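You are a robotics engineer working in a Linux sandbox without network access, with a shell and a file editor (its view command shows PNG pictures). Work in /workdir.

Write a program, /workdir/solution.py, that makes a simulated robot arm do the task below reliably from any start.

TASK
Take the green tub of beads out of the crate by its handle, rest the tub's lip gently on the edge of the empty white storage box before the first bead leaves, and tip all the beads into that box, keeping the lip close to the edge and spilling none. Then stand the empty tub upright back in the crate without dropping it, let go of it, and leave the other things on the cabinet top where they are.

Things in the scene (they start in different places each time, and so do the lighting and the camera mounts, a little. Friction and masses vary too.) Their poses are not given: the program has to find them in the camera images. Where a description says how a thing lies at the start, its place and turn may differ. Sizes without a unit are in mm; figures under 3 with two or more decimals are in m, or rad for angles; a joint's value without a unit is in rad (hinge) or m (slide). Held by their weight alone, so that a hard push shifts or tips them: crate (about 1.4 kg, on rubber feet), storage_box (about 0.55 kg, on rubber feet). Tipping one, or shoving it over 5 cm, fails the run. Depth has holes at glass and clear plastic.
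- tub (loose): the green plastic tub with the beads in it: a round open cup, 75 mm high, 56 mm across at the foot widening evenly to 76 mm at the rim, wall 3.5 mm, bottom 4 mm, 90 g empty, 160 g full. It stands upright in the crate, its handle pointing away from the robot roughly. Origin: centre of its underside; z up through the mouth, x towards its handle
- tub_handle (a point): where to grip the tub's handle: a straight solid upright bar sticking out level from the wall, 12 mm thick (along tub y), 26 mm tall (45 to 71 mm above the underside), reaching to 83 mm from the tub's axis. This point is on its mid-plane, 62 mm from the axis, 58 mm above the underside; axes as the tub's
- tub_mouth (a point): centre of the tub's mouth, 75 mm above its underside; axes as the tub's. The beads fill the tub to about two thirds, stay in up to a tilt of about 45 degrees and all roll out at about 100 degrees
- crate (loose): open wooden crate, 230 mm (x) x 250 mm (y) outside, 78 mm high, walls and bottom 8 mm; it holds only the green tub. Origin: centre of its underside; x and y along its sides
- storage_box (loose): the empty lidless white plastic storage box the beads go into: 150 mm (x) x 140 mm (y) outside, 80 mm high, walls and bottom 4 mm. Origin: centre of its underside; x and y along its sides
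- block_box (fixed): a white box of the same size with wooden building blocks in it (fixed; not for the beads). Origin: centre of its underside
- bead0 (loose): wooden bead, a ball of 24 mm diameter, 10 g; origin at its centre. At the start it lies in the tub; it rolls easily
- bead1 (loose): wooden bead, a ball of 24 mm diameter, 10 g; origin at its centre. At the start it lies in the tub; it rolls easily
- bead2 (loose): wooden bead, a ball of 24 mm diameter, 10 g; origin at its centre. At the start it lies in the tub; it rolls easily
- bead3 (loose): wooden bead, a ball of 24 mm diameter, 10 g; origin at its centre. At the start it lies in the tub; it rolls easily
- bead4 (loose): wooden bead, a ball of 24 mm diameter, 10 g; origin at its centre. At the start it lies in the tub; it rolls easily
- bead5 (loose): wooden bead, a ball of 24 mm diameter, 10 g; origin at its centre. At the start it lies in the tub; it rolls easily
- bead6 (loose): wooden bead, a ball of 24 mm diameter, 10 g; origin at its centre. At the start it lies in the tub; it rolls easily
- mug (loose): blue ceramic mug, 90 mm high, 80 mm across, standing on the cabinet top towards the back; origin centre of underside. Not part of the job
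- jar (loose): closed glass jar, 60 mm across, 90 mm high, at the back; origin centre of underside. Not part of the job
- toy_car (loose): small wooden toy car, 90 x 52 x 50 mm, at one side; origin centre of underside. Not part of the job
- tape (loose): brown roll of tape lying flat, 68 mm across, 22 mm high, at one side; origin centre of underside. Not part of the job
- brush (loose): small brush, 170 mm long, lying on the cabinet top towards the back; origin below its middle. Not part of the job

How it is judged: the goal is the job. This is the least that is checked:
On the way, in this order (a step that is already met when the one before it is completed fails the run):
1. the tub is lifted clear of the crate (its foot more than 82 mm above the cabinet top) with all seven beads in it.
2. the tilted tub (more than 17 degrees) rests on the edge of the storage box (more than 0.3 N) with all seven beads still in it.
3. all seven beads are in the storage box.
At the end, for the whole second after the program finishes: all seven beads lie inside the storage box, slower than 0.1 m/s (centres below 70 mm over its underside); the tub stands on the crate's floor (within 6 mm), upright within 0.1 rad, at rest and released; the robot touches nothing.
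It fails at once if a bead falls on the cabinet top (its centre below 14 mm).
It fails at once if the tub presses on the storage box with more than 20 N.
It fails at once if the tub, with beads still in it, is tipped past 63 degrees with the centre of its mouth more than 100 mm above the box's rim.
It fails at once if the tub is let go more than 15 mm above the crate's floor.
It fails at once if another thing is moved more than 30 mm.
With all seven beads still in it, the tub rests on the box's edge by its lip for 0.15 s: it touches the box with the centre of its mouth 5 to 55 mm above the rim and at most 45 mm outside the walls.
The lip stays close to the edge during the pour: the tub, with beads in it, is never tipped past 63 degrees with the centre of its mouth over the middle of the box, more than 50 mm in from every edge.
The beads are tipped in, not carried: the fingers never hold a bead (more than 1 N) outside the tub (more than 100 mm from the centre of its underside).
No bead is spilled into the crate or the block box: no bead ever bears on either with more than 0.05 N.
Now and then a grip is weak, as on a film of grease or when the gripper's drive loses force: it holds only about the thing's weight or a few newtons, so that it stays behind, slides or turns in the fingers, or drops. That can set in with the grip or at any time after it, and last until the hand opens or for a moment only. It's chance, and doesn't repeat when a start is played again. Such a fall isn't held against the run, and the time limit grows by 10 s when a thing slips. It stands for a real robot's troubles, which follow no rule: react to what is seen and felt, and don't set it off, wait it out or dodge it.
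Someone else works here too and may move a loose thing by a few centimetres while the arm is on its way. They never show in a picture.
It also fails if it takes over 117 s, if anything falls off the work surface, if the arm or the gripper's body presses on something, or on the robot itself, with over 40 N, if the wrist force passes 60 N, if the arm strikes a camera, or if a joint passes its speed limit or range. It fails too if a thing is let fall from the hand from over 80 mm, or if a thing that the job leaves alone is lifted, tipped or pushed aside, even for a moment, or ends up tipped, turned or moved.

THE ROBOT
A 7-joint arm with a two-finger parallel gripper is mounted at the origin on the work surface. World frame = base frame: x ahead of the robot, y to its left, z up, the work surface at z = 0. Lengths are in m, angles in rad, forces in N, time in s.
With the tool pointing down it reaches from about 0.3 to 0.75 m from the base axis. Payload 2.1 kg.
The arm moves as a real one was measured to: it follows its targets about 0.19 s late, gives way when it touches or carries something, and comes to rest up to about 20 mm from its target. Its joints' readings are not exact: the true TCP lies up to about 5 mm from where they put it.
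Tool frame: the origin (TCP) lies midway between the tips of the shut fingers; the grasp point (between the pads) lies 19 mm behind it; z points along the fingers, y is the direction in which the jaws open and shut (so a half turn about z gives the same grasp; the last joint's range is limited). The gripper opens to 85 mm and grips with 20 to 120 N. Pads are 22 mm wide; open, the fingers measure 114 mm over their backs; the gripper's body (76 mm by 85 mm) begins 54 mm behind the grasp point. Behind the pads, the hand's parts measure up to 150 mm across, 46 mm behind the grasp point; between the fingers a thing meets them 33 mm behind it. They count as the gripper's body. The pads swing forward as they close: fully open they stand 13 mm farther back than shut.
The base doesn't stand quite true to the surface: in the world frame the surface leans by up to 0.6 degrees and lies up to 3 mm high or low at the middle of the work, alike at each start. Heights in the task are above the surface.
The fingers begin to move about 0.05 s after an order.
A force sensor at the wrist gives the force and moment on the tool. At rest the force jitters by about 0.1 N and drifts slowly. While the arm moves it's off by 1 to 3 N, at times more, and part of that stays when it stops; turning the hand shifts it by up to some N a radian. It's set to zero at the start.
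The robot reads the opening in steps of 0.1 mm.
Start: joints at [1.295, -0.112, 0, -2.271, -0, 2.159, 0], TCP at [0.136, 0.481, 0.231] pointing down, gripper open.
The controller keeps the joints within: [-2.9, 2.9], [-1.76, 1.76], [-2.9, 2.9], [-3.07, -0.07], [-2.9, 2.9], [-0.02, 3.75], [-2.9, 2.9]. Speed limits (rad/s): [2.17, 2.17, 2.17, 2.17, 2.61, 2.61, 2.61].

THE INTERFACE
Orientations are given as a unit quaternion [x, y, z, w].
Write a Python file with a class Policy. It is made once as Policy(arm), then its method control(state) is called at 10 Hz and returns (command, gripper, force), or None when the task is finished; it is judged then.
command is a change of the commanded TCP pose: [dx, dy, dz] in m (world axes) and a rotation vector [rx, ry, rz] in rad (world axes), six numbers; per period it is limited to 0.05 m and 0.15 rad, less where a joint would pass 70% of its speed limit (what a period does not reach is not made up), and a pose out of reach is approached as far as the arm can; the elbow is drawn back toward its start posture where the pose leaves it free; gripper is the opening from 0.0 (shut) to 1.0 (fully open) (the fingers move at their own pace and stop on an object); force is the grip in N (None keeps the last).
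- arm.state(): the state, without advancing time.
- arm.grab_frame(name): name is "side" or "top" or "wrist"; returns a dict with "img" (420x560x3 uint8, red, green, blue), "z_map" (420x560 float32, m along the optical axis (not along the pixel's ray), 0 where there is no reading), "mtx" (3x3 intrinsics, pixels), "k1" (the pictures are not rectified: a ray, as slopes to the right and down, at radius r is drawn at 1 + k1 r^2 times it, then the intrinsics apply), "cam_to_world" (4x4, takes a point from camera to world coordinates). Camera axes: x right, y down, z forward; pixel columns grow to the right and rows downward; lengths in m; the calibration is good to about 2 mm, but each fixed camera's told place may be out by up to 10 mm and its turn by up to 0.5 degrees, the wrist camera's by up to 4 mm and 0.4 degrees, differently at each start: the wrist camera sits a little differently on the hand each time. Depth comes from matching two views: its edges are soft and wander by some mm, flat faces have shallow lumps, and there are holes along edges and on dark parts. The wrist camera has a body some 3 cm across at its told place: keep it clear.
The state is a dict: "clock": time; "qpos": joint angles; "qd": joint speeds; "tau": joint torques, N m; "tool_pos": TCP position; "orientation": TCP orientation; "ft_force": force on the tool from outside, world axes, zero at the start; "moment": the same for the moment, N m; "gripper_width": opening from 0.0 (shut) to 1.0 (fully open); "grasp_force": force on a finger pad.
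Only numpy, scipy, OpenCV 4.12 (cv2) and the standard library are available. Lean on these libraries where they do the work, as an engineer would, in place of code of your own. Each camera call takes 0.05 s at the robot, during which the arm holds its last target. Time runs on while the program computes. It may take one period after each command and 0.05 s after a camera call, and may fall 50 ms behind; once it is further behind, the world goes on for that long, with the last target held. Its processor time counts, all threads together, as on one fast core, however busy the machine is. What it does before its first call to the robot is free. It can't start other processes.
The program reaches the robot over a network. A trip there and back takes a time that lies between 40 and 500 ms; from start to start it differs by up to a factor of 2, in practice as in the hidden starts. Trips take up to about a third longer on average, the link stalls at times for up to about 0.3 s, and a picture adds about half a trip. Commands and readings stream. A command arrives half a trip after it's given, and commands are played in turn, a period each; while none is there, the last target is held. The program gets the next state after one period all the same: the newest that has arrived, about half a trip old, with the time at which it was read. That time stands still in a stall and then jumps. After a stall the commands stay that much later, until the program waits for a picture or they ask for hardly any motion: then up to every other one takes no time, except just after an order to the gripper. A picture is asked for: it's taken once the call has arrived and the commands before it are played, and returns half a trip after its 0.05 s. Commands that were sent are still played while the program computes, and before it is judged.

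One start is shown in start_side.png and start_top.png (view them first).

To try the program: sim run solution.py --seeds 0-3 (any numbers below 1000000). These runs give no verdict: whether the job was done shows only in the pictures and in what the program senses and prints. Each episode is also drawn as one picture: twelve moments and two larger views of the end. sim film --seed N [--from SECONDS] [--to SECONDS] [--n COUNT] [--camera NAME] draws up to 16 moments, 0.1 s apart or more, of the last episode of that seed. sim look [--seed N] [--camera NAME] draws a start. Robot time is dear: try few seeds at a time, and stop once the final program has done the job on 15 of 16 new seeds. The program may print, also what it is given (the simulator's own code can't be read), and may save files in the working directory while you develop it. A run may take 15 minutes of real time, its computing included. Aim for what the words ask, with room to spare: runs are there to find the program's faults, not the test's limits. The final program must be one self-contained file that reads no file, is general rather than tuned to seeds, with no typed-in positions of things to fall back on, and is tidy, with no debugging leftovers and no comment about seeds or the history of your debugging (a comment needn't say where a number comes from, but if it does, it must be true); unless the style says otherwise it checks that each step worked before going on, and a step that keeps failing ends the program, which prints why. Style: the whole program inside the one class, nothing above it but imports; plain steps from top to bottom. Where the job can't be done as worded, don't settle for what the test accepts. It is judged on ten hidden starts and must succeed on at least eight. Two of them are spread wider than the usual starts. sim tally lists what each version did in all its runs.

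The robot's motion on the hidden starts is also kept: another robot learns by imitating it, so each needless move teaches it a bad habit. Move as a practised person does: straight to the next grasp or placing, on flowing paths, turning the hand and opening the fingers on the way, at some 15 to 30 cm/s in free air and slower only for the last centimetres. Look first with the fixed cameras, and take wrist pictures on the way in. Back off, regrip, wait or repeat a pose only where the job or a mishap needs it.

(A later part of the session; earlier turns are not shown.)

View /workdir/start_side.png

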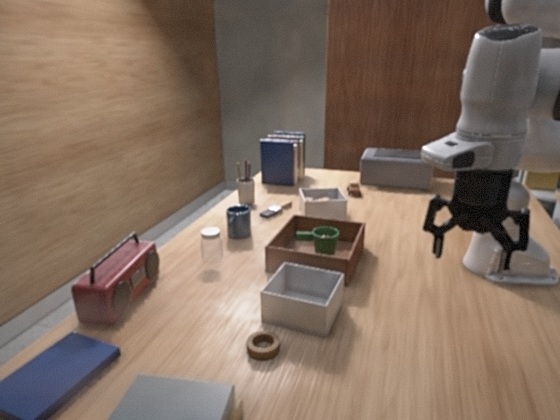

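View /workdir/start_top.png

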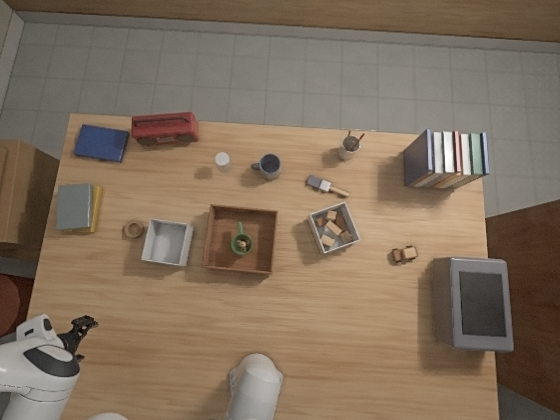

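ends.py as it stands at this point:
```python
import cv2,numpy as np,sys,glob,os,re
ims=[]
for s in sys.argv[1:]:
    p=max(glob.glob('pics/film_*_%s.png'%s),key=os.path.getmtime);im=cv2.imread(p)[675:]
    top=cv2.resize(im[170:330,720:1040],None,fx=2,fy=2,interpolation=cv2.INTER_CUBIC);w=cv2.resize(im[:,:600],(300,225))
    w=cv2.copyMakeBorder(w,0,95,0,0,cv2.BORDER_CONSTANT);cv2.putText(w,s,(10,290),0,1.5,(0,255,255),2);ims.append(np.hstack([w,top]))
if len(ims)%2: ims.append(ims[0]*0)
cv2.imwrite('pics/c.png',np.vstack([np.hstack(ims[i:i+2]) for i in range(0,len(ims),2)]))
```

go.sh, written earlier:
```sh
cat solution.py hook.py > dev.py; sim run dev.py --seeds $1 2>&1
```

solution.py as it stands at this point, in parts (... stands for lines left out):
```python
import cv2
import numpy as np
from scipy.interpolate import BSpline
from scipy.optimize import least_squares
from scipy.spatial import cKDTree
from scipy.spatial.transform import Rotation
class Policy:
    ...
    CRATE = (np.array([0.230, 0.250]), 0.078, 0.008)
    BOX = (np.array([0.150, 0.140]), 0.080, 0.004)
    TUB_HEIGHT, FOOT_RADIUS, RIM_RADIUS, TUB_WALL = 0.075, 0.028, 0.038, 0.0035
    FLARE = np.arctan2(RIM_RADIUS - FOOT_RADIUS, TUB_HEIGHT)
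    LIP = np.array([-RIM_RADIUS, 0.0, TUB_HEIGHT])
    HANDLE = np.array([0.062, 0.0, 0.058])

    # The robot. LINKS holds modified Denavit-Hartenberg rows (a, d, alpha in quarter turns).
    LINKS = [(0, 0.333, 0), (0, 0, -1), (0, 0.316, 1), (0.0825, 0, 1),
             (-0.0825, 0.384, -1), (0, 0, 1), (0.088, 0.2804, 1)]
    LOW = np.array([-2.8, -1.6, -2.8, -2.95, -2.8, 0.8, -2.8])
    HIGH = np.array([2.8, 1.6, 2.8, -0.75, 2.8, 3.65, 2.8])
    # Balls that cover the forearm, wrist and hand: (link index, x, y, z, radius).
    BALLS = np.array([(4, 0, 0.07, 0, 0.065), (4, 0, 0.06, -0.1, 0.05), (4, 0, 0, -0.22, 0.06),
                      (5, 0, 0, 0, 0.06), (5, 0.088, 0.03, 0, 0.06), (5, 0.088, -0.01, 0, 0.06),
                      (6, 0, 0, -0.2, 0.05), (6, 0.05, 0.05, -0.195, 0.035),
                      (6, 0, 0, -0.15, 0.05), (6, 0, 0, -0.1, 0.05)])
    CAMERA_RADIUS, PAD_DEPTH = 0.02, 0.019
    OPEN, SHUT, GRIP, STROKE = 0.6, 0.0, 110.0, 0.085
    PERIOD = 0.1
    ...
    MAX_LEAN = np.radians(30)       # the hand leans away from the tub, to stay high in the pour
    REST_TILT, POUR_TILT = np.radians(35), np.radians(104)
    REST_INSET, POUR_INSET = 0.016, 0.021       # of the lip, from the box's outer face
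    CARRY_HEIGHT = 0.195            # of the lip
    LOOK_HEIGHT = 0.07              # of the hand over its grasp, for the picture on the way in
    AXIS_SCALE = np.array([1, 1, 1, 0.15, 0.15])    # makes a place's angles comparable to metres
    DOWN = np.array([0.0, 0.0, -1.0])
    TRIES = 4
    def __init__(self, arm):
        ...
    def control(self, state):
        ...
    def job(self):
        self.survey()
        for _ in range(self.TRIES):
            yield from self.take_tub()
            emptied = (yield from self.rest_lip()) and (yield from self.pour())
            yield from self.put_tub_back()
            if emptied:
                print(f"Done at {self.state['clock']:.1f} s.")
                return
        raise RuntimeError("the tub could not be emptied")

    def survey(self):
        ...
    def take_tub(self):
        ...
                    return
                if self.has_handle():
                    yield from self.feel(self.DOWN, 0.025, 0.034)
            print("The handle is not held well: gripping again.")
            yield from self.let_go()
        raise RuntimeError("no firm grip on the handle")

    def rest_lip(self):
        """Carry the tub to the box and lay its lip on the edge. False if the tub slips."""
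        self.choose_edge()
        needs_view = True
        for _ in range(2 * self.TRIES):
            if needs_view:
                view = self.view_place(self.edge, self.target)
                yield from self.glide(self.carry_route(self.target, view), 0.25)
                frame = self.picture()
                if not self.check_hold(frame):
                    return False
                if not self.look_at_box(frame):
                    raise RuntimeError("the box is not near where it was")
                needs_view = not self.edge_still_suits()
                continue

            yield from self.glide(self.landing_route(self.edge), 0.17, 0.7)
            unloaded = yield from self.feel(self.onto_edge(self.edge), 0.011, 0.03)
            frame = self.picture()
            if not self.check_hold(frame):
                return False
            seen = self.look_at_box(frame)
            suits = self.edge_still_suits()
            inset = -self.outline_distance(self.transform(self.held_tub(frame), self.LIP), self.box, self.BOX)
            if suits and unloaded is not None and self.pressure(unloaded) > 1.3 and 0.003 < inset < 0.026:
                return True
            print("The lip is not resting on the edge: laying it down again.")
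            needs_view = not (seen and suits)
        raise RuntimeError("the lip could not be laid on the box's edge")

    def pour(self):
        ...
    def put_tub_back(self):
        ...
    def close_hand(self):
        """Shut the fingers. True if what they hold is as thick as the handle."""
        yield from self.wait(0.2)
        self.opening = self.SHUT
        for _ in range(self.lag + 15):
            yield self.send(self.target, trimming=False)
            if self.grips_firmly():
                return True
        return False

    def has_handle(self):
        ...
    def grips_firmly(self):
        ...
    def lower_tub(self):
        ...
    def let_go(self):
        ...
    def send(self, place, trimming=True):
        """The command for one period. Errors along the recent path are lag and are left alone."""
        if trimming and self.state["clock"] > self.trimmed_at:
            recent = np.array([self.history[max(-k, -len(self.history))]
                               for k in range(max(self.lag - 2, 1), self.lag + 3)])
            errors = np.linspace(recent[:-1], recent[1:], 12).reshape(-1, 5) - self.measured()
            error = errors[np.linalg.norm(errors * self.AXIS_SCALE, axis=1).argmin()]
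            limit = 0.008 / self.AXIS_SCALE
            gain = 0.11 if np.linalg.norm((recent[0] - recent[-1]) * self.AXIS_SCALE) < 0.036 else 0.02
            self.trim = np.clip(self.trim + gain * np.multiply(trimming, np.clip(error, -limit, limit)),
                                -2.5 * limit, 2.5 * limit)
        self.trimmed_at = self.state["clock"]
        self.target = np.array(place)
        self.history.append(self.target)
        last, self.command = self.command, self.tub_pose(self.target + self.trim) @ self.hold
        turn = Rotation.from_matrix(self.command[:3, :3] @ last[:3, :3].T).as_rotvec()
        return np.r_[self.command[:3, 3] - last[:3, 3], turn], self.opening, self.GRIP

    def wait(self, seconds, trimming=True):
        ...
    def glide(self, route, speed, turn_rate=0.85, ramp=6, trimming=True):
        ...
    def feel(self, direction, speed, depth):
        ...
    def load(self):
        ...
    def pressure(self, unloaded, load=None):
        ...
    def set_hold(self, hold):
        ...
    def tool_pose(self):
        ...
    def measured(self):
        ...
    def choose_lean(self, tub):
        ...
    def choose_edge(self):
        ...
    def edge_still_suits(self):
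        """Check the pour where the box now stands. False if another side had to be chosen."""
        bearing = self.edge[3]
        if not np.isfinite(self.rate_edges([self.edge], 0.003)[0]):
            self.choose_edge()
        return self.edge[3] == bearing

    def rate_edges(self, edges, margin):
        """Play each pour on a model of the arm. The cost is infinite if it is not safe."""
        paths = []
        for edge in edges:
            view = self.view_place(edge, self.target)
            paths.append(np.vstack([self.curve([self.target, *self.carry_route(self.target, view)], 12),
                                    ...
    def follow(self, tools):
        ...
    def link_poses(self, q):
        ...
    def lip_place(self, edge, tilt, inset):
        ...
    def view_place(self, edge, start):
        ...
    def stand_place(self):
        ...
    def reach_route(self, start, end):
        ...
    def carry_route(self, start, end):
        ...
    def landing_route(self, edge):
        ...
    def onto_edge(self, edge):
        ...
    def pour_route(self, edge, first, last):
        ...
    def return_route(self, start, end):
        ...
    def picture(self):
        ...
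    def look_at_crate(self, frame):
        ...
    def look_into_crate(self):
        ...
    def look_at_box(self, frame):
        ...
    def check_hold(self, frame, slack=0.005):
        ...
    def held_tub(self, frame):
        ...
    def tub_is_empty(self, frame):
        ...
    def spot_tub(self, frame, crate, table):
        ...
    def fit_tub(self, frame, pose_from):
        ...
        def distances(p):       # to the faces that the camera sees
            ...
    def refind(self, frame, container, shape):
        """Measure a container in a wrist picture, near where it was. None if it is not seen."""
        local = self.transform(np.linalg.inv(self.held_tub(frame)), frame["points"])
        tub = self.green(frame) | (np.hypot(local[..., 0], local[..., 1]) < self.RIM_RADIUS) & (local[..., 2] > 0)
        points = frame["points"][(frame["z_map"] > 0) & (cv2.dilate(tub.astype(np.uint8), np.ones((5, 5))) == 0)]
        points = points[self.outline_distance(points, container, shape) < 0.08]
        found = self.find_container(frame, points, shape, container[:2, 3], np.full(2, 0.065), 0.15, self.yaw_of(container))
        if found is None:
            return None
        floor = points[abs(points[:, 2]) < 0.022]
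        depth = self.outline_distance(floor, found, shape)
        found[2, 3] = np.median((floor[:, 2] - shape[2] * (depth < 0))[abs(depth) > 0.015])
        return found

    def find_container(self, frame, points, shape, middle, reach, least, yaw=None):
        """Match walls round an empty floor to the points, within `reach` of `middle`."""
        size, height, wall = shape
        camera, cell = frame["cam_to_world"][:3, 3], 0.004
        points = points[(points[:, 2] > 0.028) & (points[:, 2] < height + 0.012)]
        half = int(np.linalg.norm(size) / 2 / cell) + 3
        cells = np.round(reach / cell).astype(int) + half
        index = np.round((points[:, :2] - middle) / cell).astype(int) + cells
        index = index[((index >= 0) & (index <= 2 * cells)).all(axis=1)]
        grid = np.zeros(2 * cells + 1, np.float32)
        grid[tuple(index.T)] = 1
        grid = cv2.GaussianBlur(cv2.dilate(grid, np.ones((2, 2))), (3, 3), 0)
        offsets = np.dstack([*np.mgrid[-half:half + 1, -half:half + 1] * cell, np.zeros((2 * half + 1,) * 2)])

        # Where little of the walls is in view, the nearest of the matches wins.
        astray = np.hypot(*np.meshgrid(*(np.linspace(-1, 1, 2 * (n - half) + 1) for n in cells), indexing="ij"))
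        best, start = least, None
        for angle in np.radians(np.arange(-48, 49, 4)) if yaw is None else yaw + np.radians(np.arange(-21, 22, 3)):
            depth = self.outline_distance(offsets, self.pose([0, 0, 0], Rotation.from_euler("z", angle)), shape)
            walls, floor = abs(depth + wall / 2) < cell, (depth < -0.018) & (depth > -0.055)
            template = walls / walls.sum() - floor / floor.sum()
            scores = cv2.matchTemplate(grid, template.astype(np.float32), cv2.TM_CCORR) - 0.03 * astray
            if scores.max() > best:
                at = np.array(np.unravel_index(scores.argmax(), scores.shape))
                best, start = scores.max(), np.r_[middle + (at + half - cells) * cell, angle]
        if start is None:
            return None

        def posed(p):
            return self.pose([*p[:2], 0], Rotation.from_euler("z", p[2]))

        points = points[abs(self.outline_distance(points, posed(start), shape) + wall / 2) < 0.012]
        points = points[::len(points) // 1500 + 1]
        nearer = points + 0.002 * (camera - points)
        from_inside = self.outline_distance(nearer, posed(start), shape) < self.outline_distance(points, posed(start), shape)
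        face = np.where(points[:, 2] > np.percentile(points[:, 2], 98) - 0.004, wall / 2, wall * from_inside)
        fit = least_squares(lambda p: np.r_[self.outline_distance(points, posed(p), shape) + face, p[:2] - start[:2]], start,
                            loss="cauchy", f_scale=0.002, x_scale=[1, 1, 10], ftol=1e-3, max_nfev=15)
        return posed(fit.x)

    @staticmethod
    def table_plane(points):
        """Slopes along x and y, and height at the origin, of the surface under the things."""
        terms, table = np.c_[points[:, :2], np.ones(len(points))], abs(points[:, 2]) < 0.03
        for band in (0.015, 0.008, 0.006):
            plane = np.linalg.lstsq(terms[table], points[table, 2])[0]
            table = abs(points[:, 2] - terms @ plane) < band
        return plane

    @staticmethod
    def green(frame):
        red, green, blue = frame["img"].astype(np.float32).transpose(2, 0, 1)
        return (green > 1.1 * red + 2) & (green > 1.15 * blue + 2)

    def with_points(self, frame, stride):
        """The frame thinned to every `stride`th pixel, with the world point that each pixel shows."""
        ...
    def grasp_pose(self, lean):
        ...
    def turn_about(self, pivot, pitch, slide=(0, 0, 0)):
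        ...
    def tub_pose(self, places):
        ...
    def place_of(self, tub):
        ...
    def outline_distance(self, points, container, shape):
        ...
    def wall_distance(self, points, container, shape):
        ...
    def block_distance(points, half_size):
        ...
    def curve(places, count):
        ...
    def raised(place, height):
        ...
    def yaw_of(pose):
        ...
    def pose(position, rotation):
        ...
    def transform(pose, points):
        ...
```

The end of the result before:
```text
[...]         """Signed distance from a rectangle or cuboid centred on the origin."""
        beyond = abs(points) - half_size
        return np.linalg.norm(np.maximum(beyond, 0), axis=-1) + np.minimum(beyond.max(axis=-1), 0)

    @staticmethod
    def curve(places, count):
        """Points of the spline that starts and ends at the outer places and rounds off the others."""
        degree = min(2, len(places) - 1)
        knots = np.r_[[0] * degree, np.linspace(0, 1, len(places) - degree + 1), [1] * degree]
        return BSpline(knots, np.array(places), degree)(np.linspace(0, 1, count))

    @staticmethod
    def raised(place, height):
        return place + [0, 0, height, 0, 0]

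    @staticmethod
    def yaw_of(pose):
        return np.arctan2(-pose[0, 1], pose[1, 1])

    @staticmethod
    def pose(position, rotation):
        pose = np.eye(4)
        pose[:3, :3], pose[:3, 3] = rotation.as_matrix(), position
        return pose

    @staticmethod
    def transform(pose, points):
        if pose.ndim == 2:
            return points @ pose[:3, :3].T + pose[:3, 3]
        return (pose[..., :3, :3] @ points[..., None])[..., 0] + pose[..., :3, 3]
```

```bash
cd /workdir; python3 - <<'E'
s=open('solution.py').read()
def rep(a,b):
    global s
    assert s.count(a)==1,(a,s.count(a)); s=s.replace(a,b)
def sec(a,b,new):
    global s
    i=s.index(a);j=s.index(b,i);s=s[:i]+new+s[j:]
sec('    def rest_lip','    def pour(','''    def carry_to_box(self):
        """Bring the tub to where the camera sees the chosen edge. False if the tub slips."""
        for _ in range(self.TRIES):
            view = self.view_place(self.edge, self.target)
            yield from self.glide(self.carry_route(self.target, view), 0.25)
            frame = self.picture()
            if not self.check_hold(frame):
                return False
            if not self.look_at_box(frame):
                raise RuntimeError("the box is not near where it was")
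            if self.edge_still_suits():
                return True
        raise RuntimeError("no side of the box stays free to pour over")

    def rest_lip(self):
        """Lay the lip on the edge, and see and feel that it lies there. False if the tub slips."""
        for _ in range(self.TRIES):
            yield from self.glide(self.landing_route(self.edge), 0.17, 0.7)
            unloaded = yield from self.feel(self.onto_edge(self.edge), 0.011, 0.03)
            frame = self.picture()
            if not self.check_hold(frame):
                return False
            seen = self.look_at_box(frame)
            suits = self.edge_still_suits()
            inset = -self.outline_distance(self.transform(self.held_tub(frame), self.LIP), self.box, self.BOX)
            if suits and unloaded is not None and self.pressure(unloaded) > 1.3 and 0.003 < inset < 0.026:
                print(f"The lip rests {inset * 1000:.0f} mm over the edge, with about {self.pressure(unloaded):.0f} N.")
                return True
            print("The lip is not resting on the edge: laying it down again.")
            if not (seen and suits) and not (yield from self.carry_to_box()):
                return False
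        raise RuntimeError("the lip could not be laid on the box's edge")

''')
rep('''            emptied = (yield from self.rest_lip()) and (yield from self.pour())
            yield from self.put_tub_back()
            if emptied:
                print(f"Done at {self.state['clock']:.1f} s.")
                return
''','''            self.choose_edge()
            emptied = ((yield from self.carry_to_box())
                       and (yield from self.rest_lip())
                       and (yield from self.pour()))
            yield from self.put_tub_back()
            if emptied:
                print("Done: the tub is empty and stands in the crate.")
                return
            print("The tub slipped or kept some beads: starting again with a fresh grip.")
''')
rep('''        found = self.find_container(frame, points, shape, container[:2, 3], np.full(2, 0.065), 0.15, self.yaw_of(container))
''','''        found = self.find_container(frame, points, shape, container[:2, 3], np.full(2, 0.065), 0.15,
                                    self.yaw_of(container))
''')
sec('''        def posed(p):''','''    @staticmethod
    def table_plane''','''        return self.fit_walls(frame, points, shape, start)

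    def fit_walls(self, frame, points, shape, start):
        """Refine a container's [x, y, yaw] on the top of its walls and the faces turned to the camera."""
        wall = shape[2]

        def posed(p):
            return self.pose([*p[:2], 0], Rotation.from_euler("z", p[2]))

        def outside(p, where):
            return self.outline_distance(where, posed(p), shape)

        points = points[abs(outside(start, points) + wall / 2) < 0.012]
        points = points[::len(points) // 1500 + 1]
        nearer = points + 0.002 * (frame["cam_to_world"][:3, 3] - points)
        inner = outside(start, nearer) < outside(start, points)
        face = np.where(points[:, 2] > np.percentile(points[:, 2], 98) - 0.004, wall / 2, wall * inner)
        fit = least_squares(lambda p: np.r_[outside(p, points) + face, p[:2] - start[:2]], start,
                            loss="cauchy", f_scale=0.002, x_scale=[1, 1, 10], ftol=1e-3, max_nfev=15)
        return posed(fit.x)

''')
rep('''        if start is None:
            return None

        return self.fit_walls(frame, points, shape, start)
''','''        return None if start is None else self.fit_walls(frame, points, shape, start)
''')
rep('camera, cell = frame["cam_to_world"][:3, 3], 0.004','cell = 0.004')
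rep('"""Shut the fingers. True if what they hold is as thick as the handle."""','"""Shut the fingers. True if they press firmly on something as thick as the handle."""')
rep('"""The command for one period. Errors along the recent path are lag and are left alone."""','''"""The command for one period. Errors along the recent path are lag; the rest is trimmed away.

        `trimming` switches that on or off, as a whole or for each of a place's five numbers.
        """''')
rep('''        """Match walls round an empty floor to the points, within `reach` of `middle`."""''','''        """Match walls round an empty floor, within `reach` of `middle`. None if no score passes `least`."""''')
rep("    LOW = np.array","    # The joint ranges that plans keep to, well inside the controller's.\n    LOW = np.array")
open('solution.py','w').write(s)
E
awk 'length>120{print FNR}' solution.py; wc -l solution.py; sim run solution.py --seeds 100-107 | grep -v drawn; python3 ends.py 100 101 102 103 104 105 106 107
```

View /workdir/pics/c.png

```text
737 solution.py
seed 100: ran (33.98 s, 0.39 s of it while the program computed)
  peaks (forces smoothed over 0.04 s; joint_speed as a share of its limit): {'wrist_N': 3.12, 'joint_speed': 0.51}
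  printed:
    The lip rests 10 mm over the edge, with about 5 N.
    Done: the tub is empty and stands in the crate.
seed 101: ran (31.99 s, 0.39 s of it while the program computed)
  peaks (forces smoothed over 0.04 s; joint_speed as a share of its limit): {'wrist_N': 3.69, 'joint_speed': 0.51}
  printed:
    The lip rests 11 mm over the edge, with about 4 N.
    Done: the tub is empty and stands in the crate.
seed 102: ran (39.38 s, 0.38 s of it while the program computed)
  peaks (forces smoothed over 0.04 s; joint_speed as a share of its limit): {'wrist_N': 2.95, 'joint_speed': 0.5}; upsets: ['storage_box was moved 26 mm at 17.4 s']
  printed:
    The handle is not held well: gripping again.
    The lip rests 16 mm over the edge, with about 4 N.
    Done: the tub is empty and stands in the crate.
seed 103: ran (33.15 s, 0.34 s of it while the program computed)
  peaks (forces smoothed over 0.04 s; joint_speed as a share of its limit): {'wrist_N': 2.98, 'joint_speed': 0.43}; upsets: ['storage_box was moved 18 mm at 2.3 s']
  printed:
    The lip rests 13 mm over the edge, with about 3 N.
    Done: the tub is empty and stands in the crate.
seed 104: ran (32.39 s, 0.45 s of it while the program computed)
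  peaks (forces smoothed over 0.04 s; joint_speed as a share of its limit): {'wrist_N': 3.26, 'joint_speed': 0.42}
  printed:
    The lip rests 10 mm over the edge, with about 4 N.
    Done: the tub is empty and stands in the crate.
seed 105: ran (33.53 s, 0.51 s of it while the program computed)
  peaks (forces smoothed over 0.04 s; joint_speed as a share of its limit): {'wrist_N': 3.92, 'joint_speed': 0.51}; upsets: ['storage_box was moved 29 mm at 10.3 s']
  printed:
    The lip rests 13 mm over the edge, with about 4 N.
    Done: the tub is empty and stands in the crate.
seed 106: ran (33.23 s, 0.47 s of it while the program computed)
  peaks (forces smoothed over 0.04 s; joint_speed as a share of its limit): {'wrist_N': 3.16, 'joint_speed': 0.47}
  printed:
    The lip rests 11 mm over the edge, with about 4 N.
    Done: the tub is empty and stands in the crate.
seed 107: ran (31.57 s, 0.59 s of it while the program computed)
  peaks (forces smoothed over 0.04 s; joint_speed as a share of its limit): {'wrist_N': 3.97, 'joint_speed': 0.41}
  printed:
    The lip rests 15 mm over the edge, with about 5 N.
    Done: the tub is empty and stands in the crate.
8 run
```

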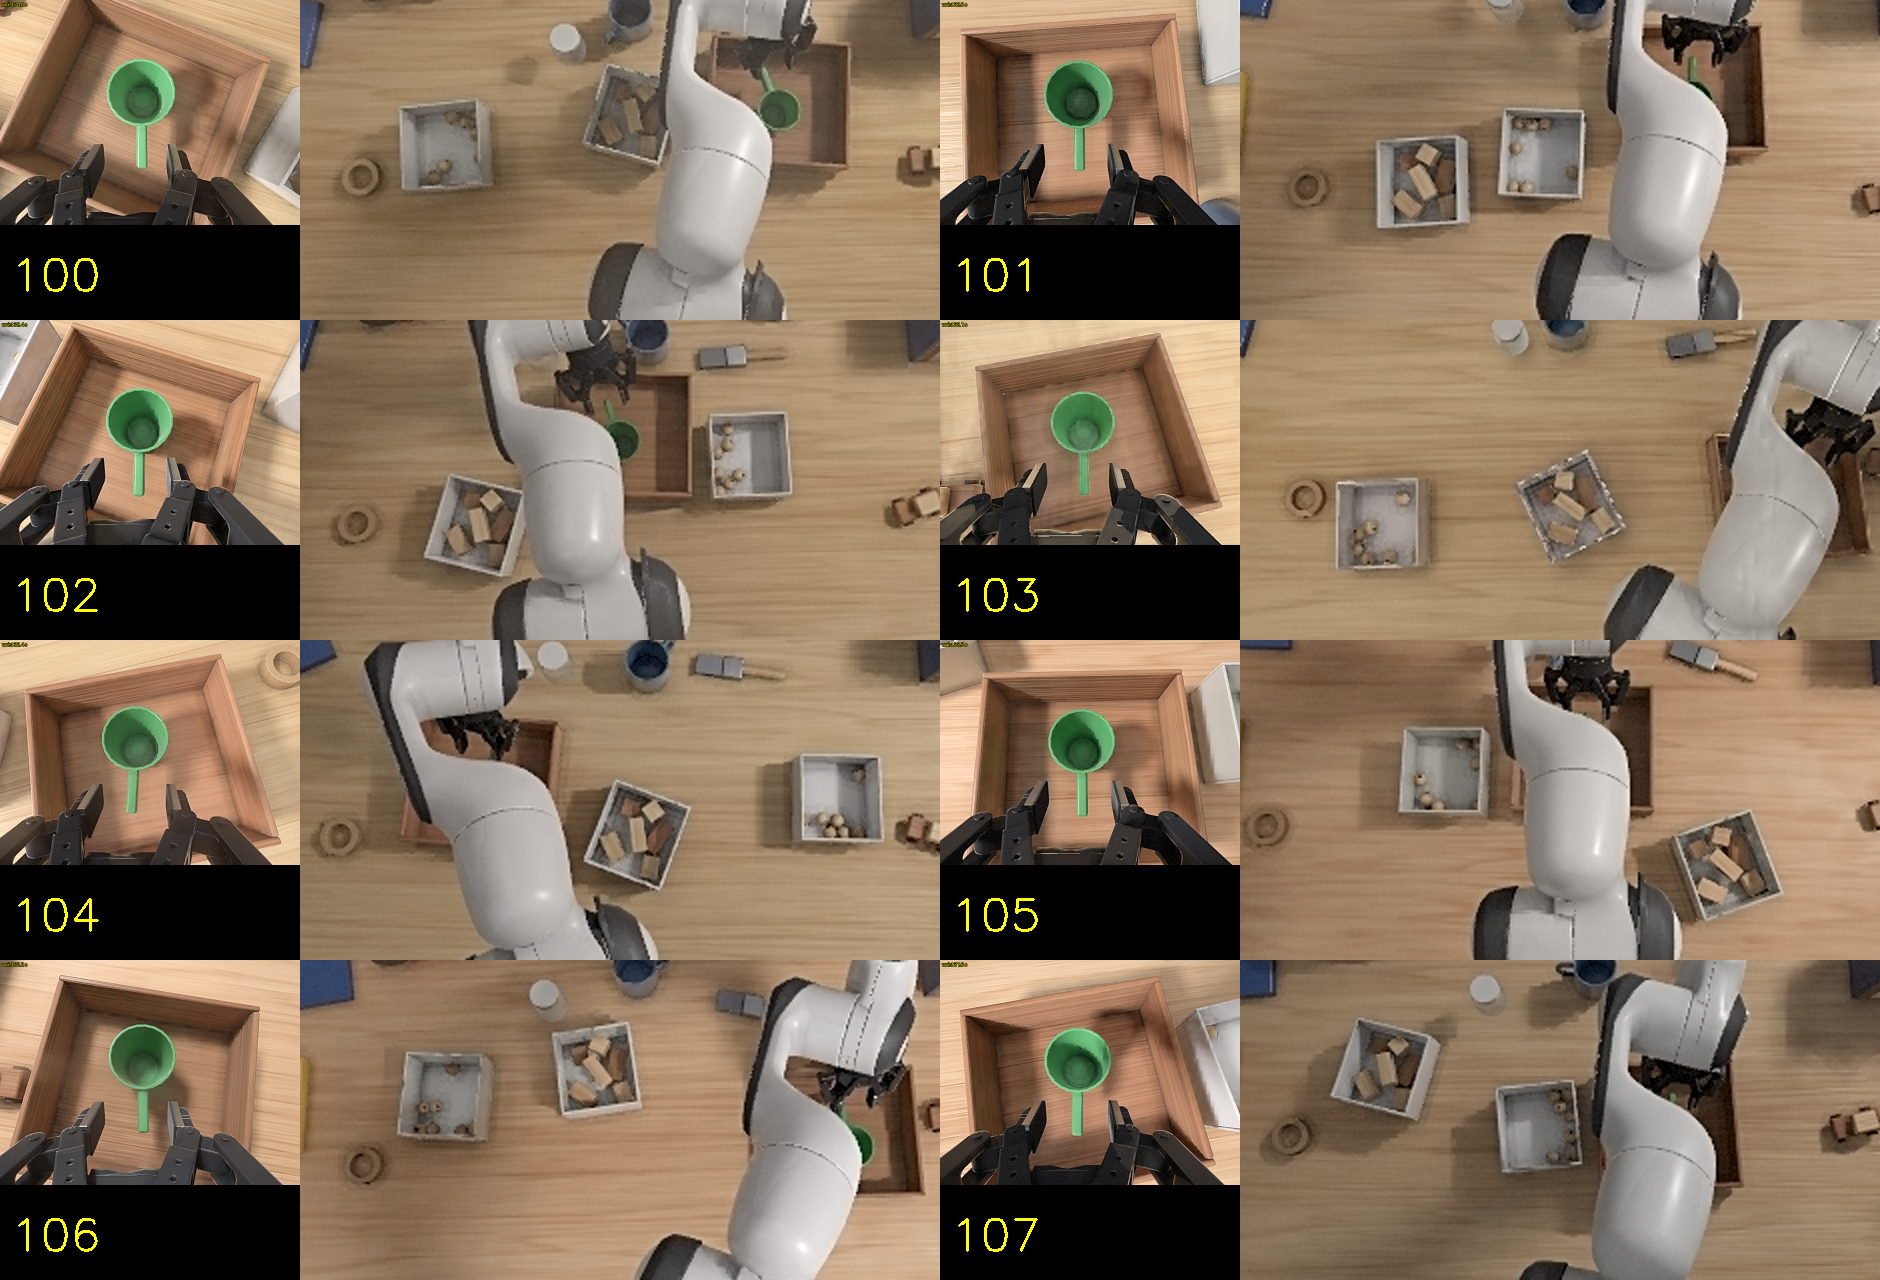

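```bash
cd /workdir; sim film --seed 102 --from 4.5 --to 12 --n 16 --camera wrist; cp $(ls -t pics/part_*_102.png | head -1) pics/a.png
```

View /workdir/pics/a.png

```text
picture: /workdir/pics/part_3_102.png
```

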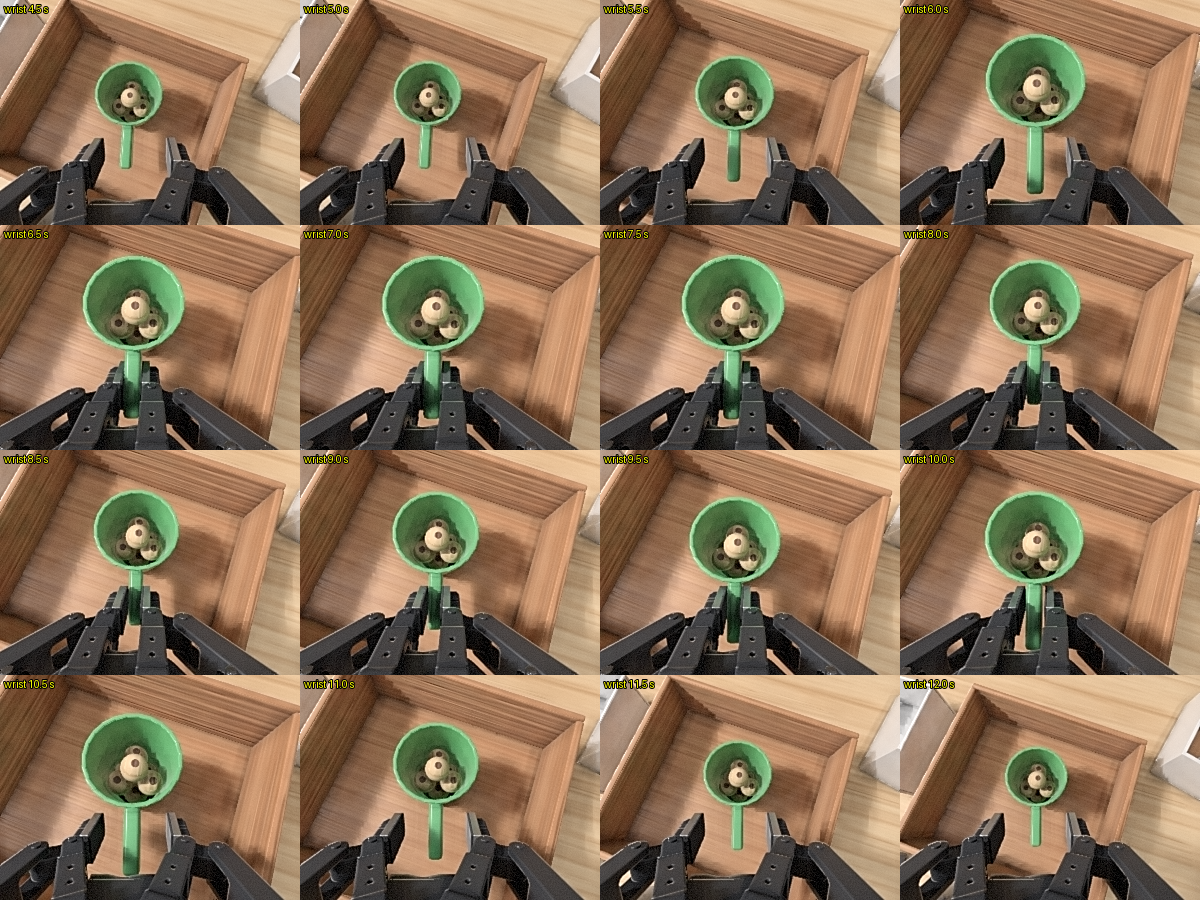

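```bash
cd /workdir; sim run solution.py --seeds 108-115 | grep -v drawn; python3 ends.py 108 109 110 111 112 113 114 115
```

View /workdir/pics/c.png

```text
seed 108: ran (31.34 s, 0.47 s of it while the program computed)
  peaks (forces smoothed over 0.04 s; joint_speed as a share of its limit): {'wrist_N': 4.41, 'joint_speed': 0.51}; upsets: ['storage_box was moved 27 mm at 3.3 s']
  printed:
    The lip rests 14 mm over the edge, with about 3 N.
    Done: the tub is empty and stands in the crate.
seed 109: ran (34.06 s, 0.55 s of it while the program computed)
  peaks (forces smoothed over 0.04 s; joint_speed as a share of its limit): {'wrist_N': 4.66, 'joint_speed': 0.5}
  printed:
    The lip rests 14 mm over the edge, with about 4 N.
    Done: the tub is empty and stands in the crate.
seed 110: ran (34.34 s, 0.42 s of it while the program computed)
  peaks (forces smoothed over 0.04 s; joint_speed as a share of its limit): {'wrist_N': 6.2, 'joint_speed': 0.42}
  printed:
    The lip rests 11 mm over the edge, with about 4 N.
    Done: the tub is empty and stands in the crate.
seed 111: ran (35.08 s, 0.57 s of it while the program computed)
  peaks (forces smoothed over 0.04 s; joint_speed as a share of its limit): {'wrist_N': 4.69, 'joint_speed': 0.42}
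  printed:
    The lip rests 12 mm over the edge, with about 5 N.
    Done: the tub is empty and stands in the crate.
seed 112: ran (33.14 s, 0.49 s of it while the program computed)
  peaks (forces smoothed over 0.04 s; joint_speed as a share of its limit): {'wrist_N': 6.45, 'joint_speed': 0.43}
  printed:
    The lip rests 11 mm over the edge, with about 4 N.
    Done: the tub is empty and stands in the crate.
seed 113: ran (32.87 s, 0.33 s of it while the program computed)
  peaks (forces smoothed over 0.04 s; joint_speed as a share of its limit): {'wrist_N': 3.56, 'joint_speed': 0.42}
  printed:
    The lip rests 12 mm over the edge, with about 4 N.
    Done: the tub is empty and stands in the crate.
seed 114: ran (38.22 s, 0.62 s of it while the program computed)
  peaks (forces smoothed over 0.04 s; joint_speed as a share of its limit): {'wrist_N': 3.37, 'joint_speed': 0.44}
  printed:
    The handle is not held well: gripping again.
    The lip rests 13 mm over the edge, with about 4 N.
    Done: the tub is empty and stands in the crate.
seed 115: ran (31.21 s, 0.53 s of it while the program computed)
  peaks (forces smoothed over 0.04 s; joint_speed as a share of its limit): {'wrist_N': 6.02, 'joint_speed': 0.44}
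  printed:
    The lip rests 15 mm over the edge, with about 3 N.
    Done: the tub is empty and stands in the crate.
8 run
```

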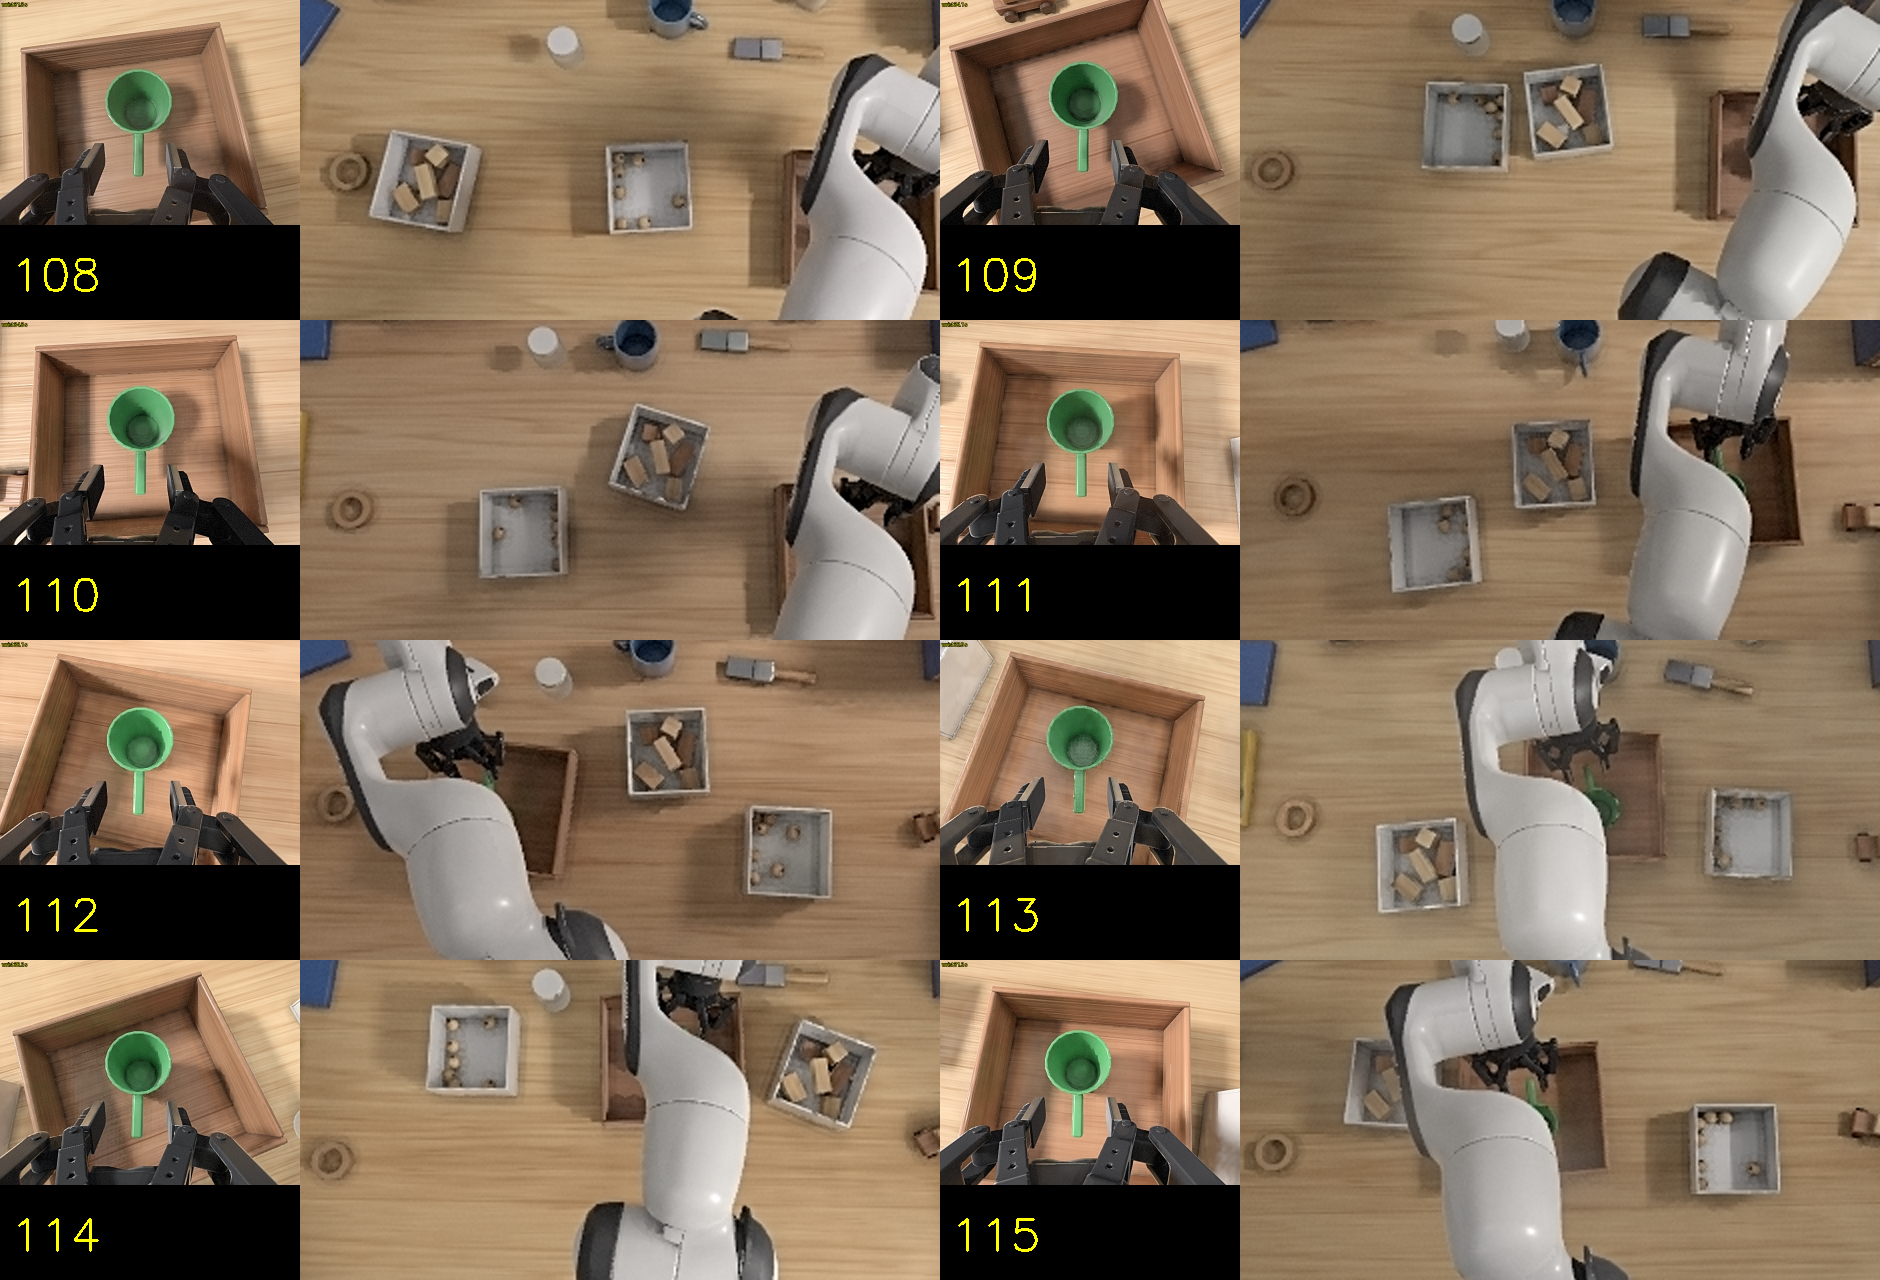

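```bash
cd /workdir; sim film --seed 114 --from 5 --to 12 --n 12 --camera wrist; cp $(ls -t pics/part_*_114.png | head -1) pics/a.png; sim film --seed 111 --from 18 --to 23.5 --n 16 --camera wrist; cp $(ls -t pics/part_*_111.png | head -1) pics/b.png; sim tally; grep -n -i -E "seed|dbg|debug|open\(" solution.py; mkdir -p dev; mv cap.py exp1.py v*.py u.py off.py syn.py show.py ends.py hook.py go.sh dev*.py data dev/; ls
```

View /workdir/pics/a.png

View /workdir/pics/b.png

```text
picture: /workdir/pics/part_4_114.png
picture: /workdir/pics/part_5_111.png
version 1, cap.py: 8 runs, on seeds 0-7; peak wrist force 0 N, highest fall 0 mm, largest shift of a thing to be left alone 0 mm
version 2, exp1.py: 2 runs, on seeds 0-1; peak wrist force 11 N, highest fall 1 mm, largest shift of a thing to be left alone 0 mm
version 3, dev.py: 2 runs, on seeds 0-1; peak wrist force 6 N, highest fall 70 mm, largest shift of a thing to be left alone 0 mm
version 4, dev.py: 8 runs, on seeds 2-9; peak wrist force 6 N, highest fall 66 mm, largest shift of a thing to be left alone 0 mm
version 5, dev.py: 8 runs, on seeds 10-17; peak wrist force 7 N, highest fall 73 mm, largest shift of a thing to be left alone 0 mm
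version 6, dev_lean.py: 2 runs, on seeds 18-19; peak wrist force 9 N, highest fall 68 mm, largest shift of a thing to be left alone 0 mm
version 7, dev_weak.py: 1 runs, on seeds 20; peak wrist force 5 N, highest fall 68 mm, largest shift of a thing to be left alone 0 mm
version 8, dev_weak.py: 1 runs, on seeds 21; peak wrist force 6 N, highest fall 71 mm, largest shift of a thing to be left alone 0 mm
version 9, solution.py as it stands: 16 runs, on seeds 100-115; peak wrist force 6 N, highest fall 77 mm, largest shift of a thing to be left alone 0 mm
dev
pics
solution.py
start_side.png
start_top.png
```

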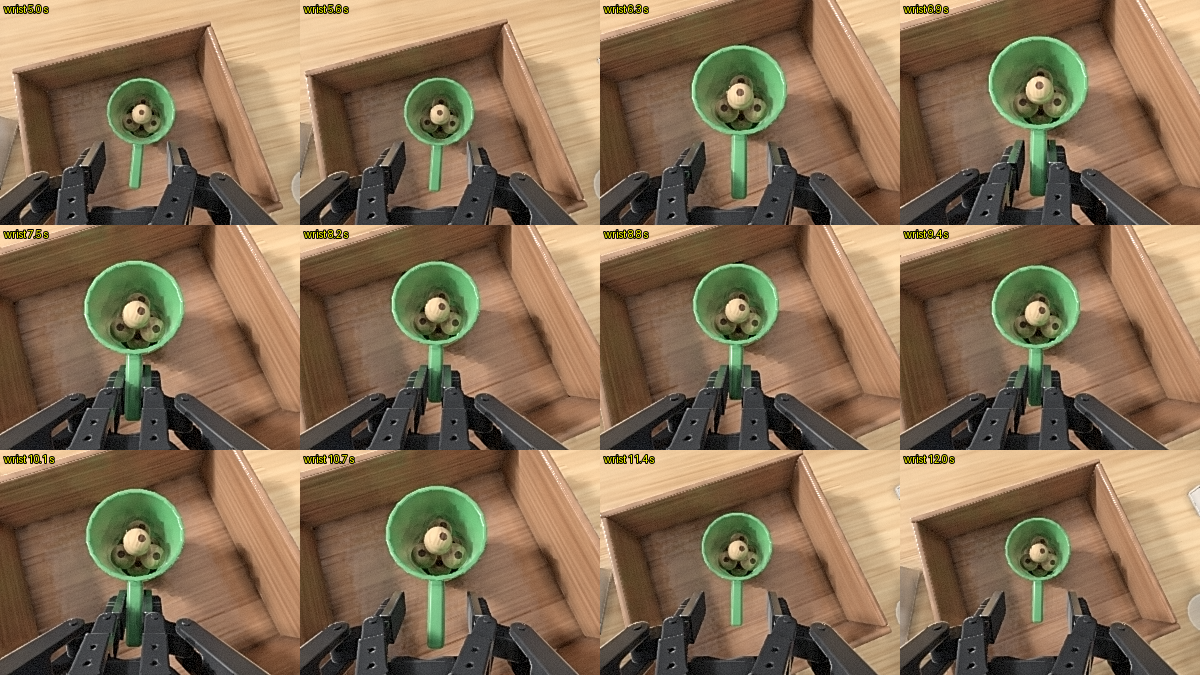

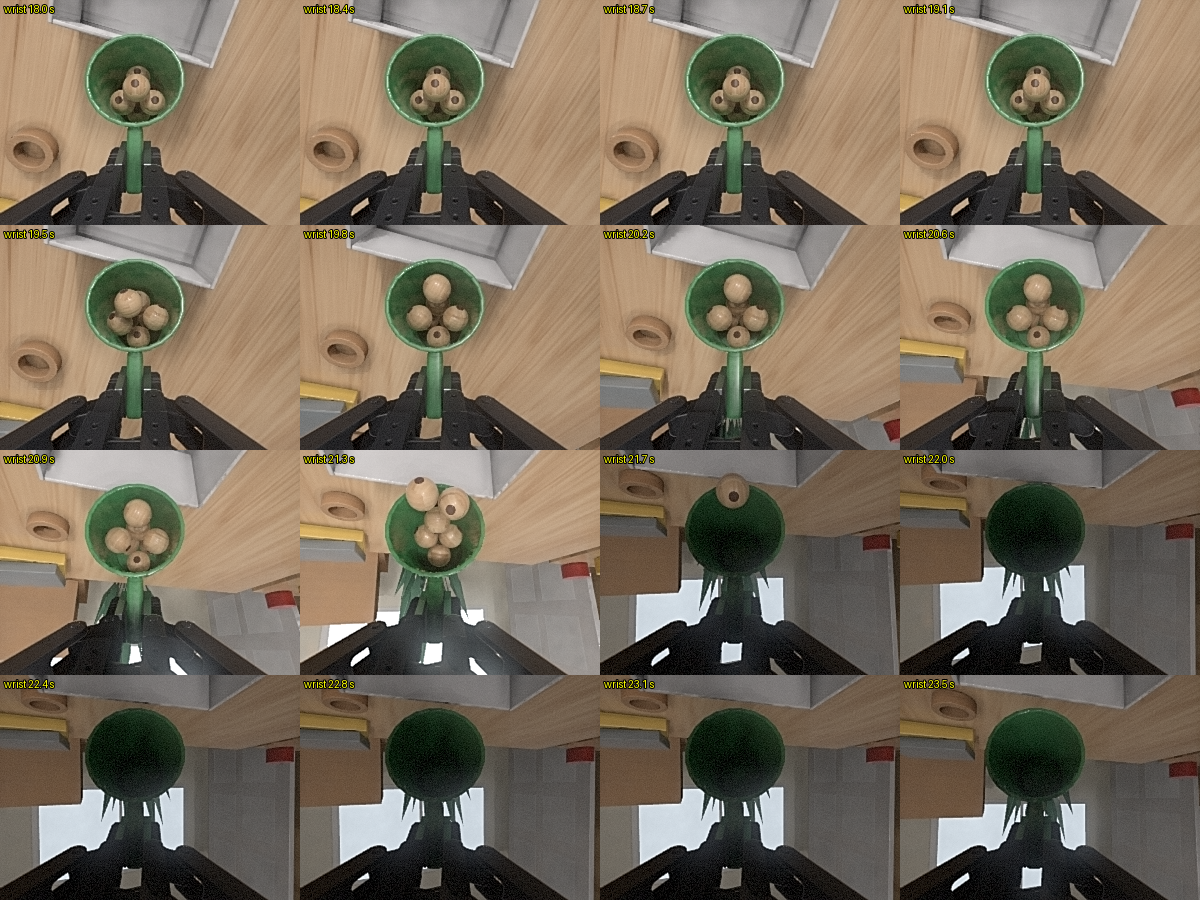

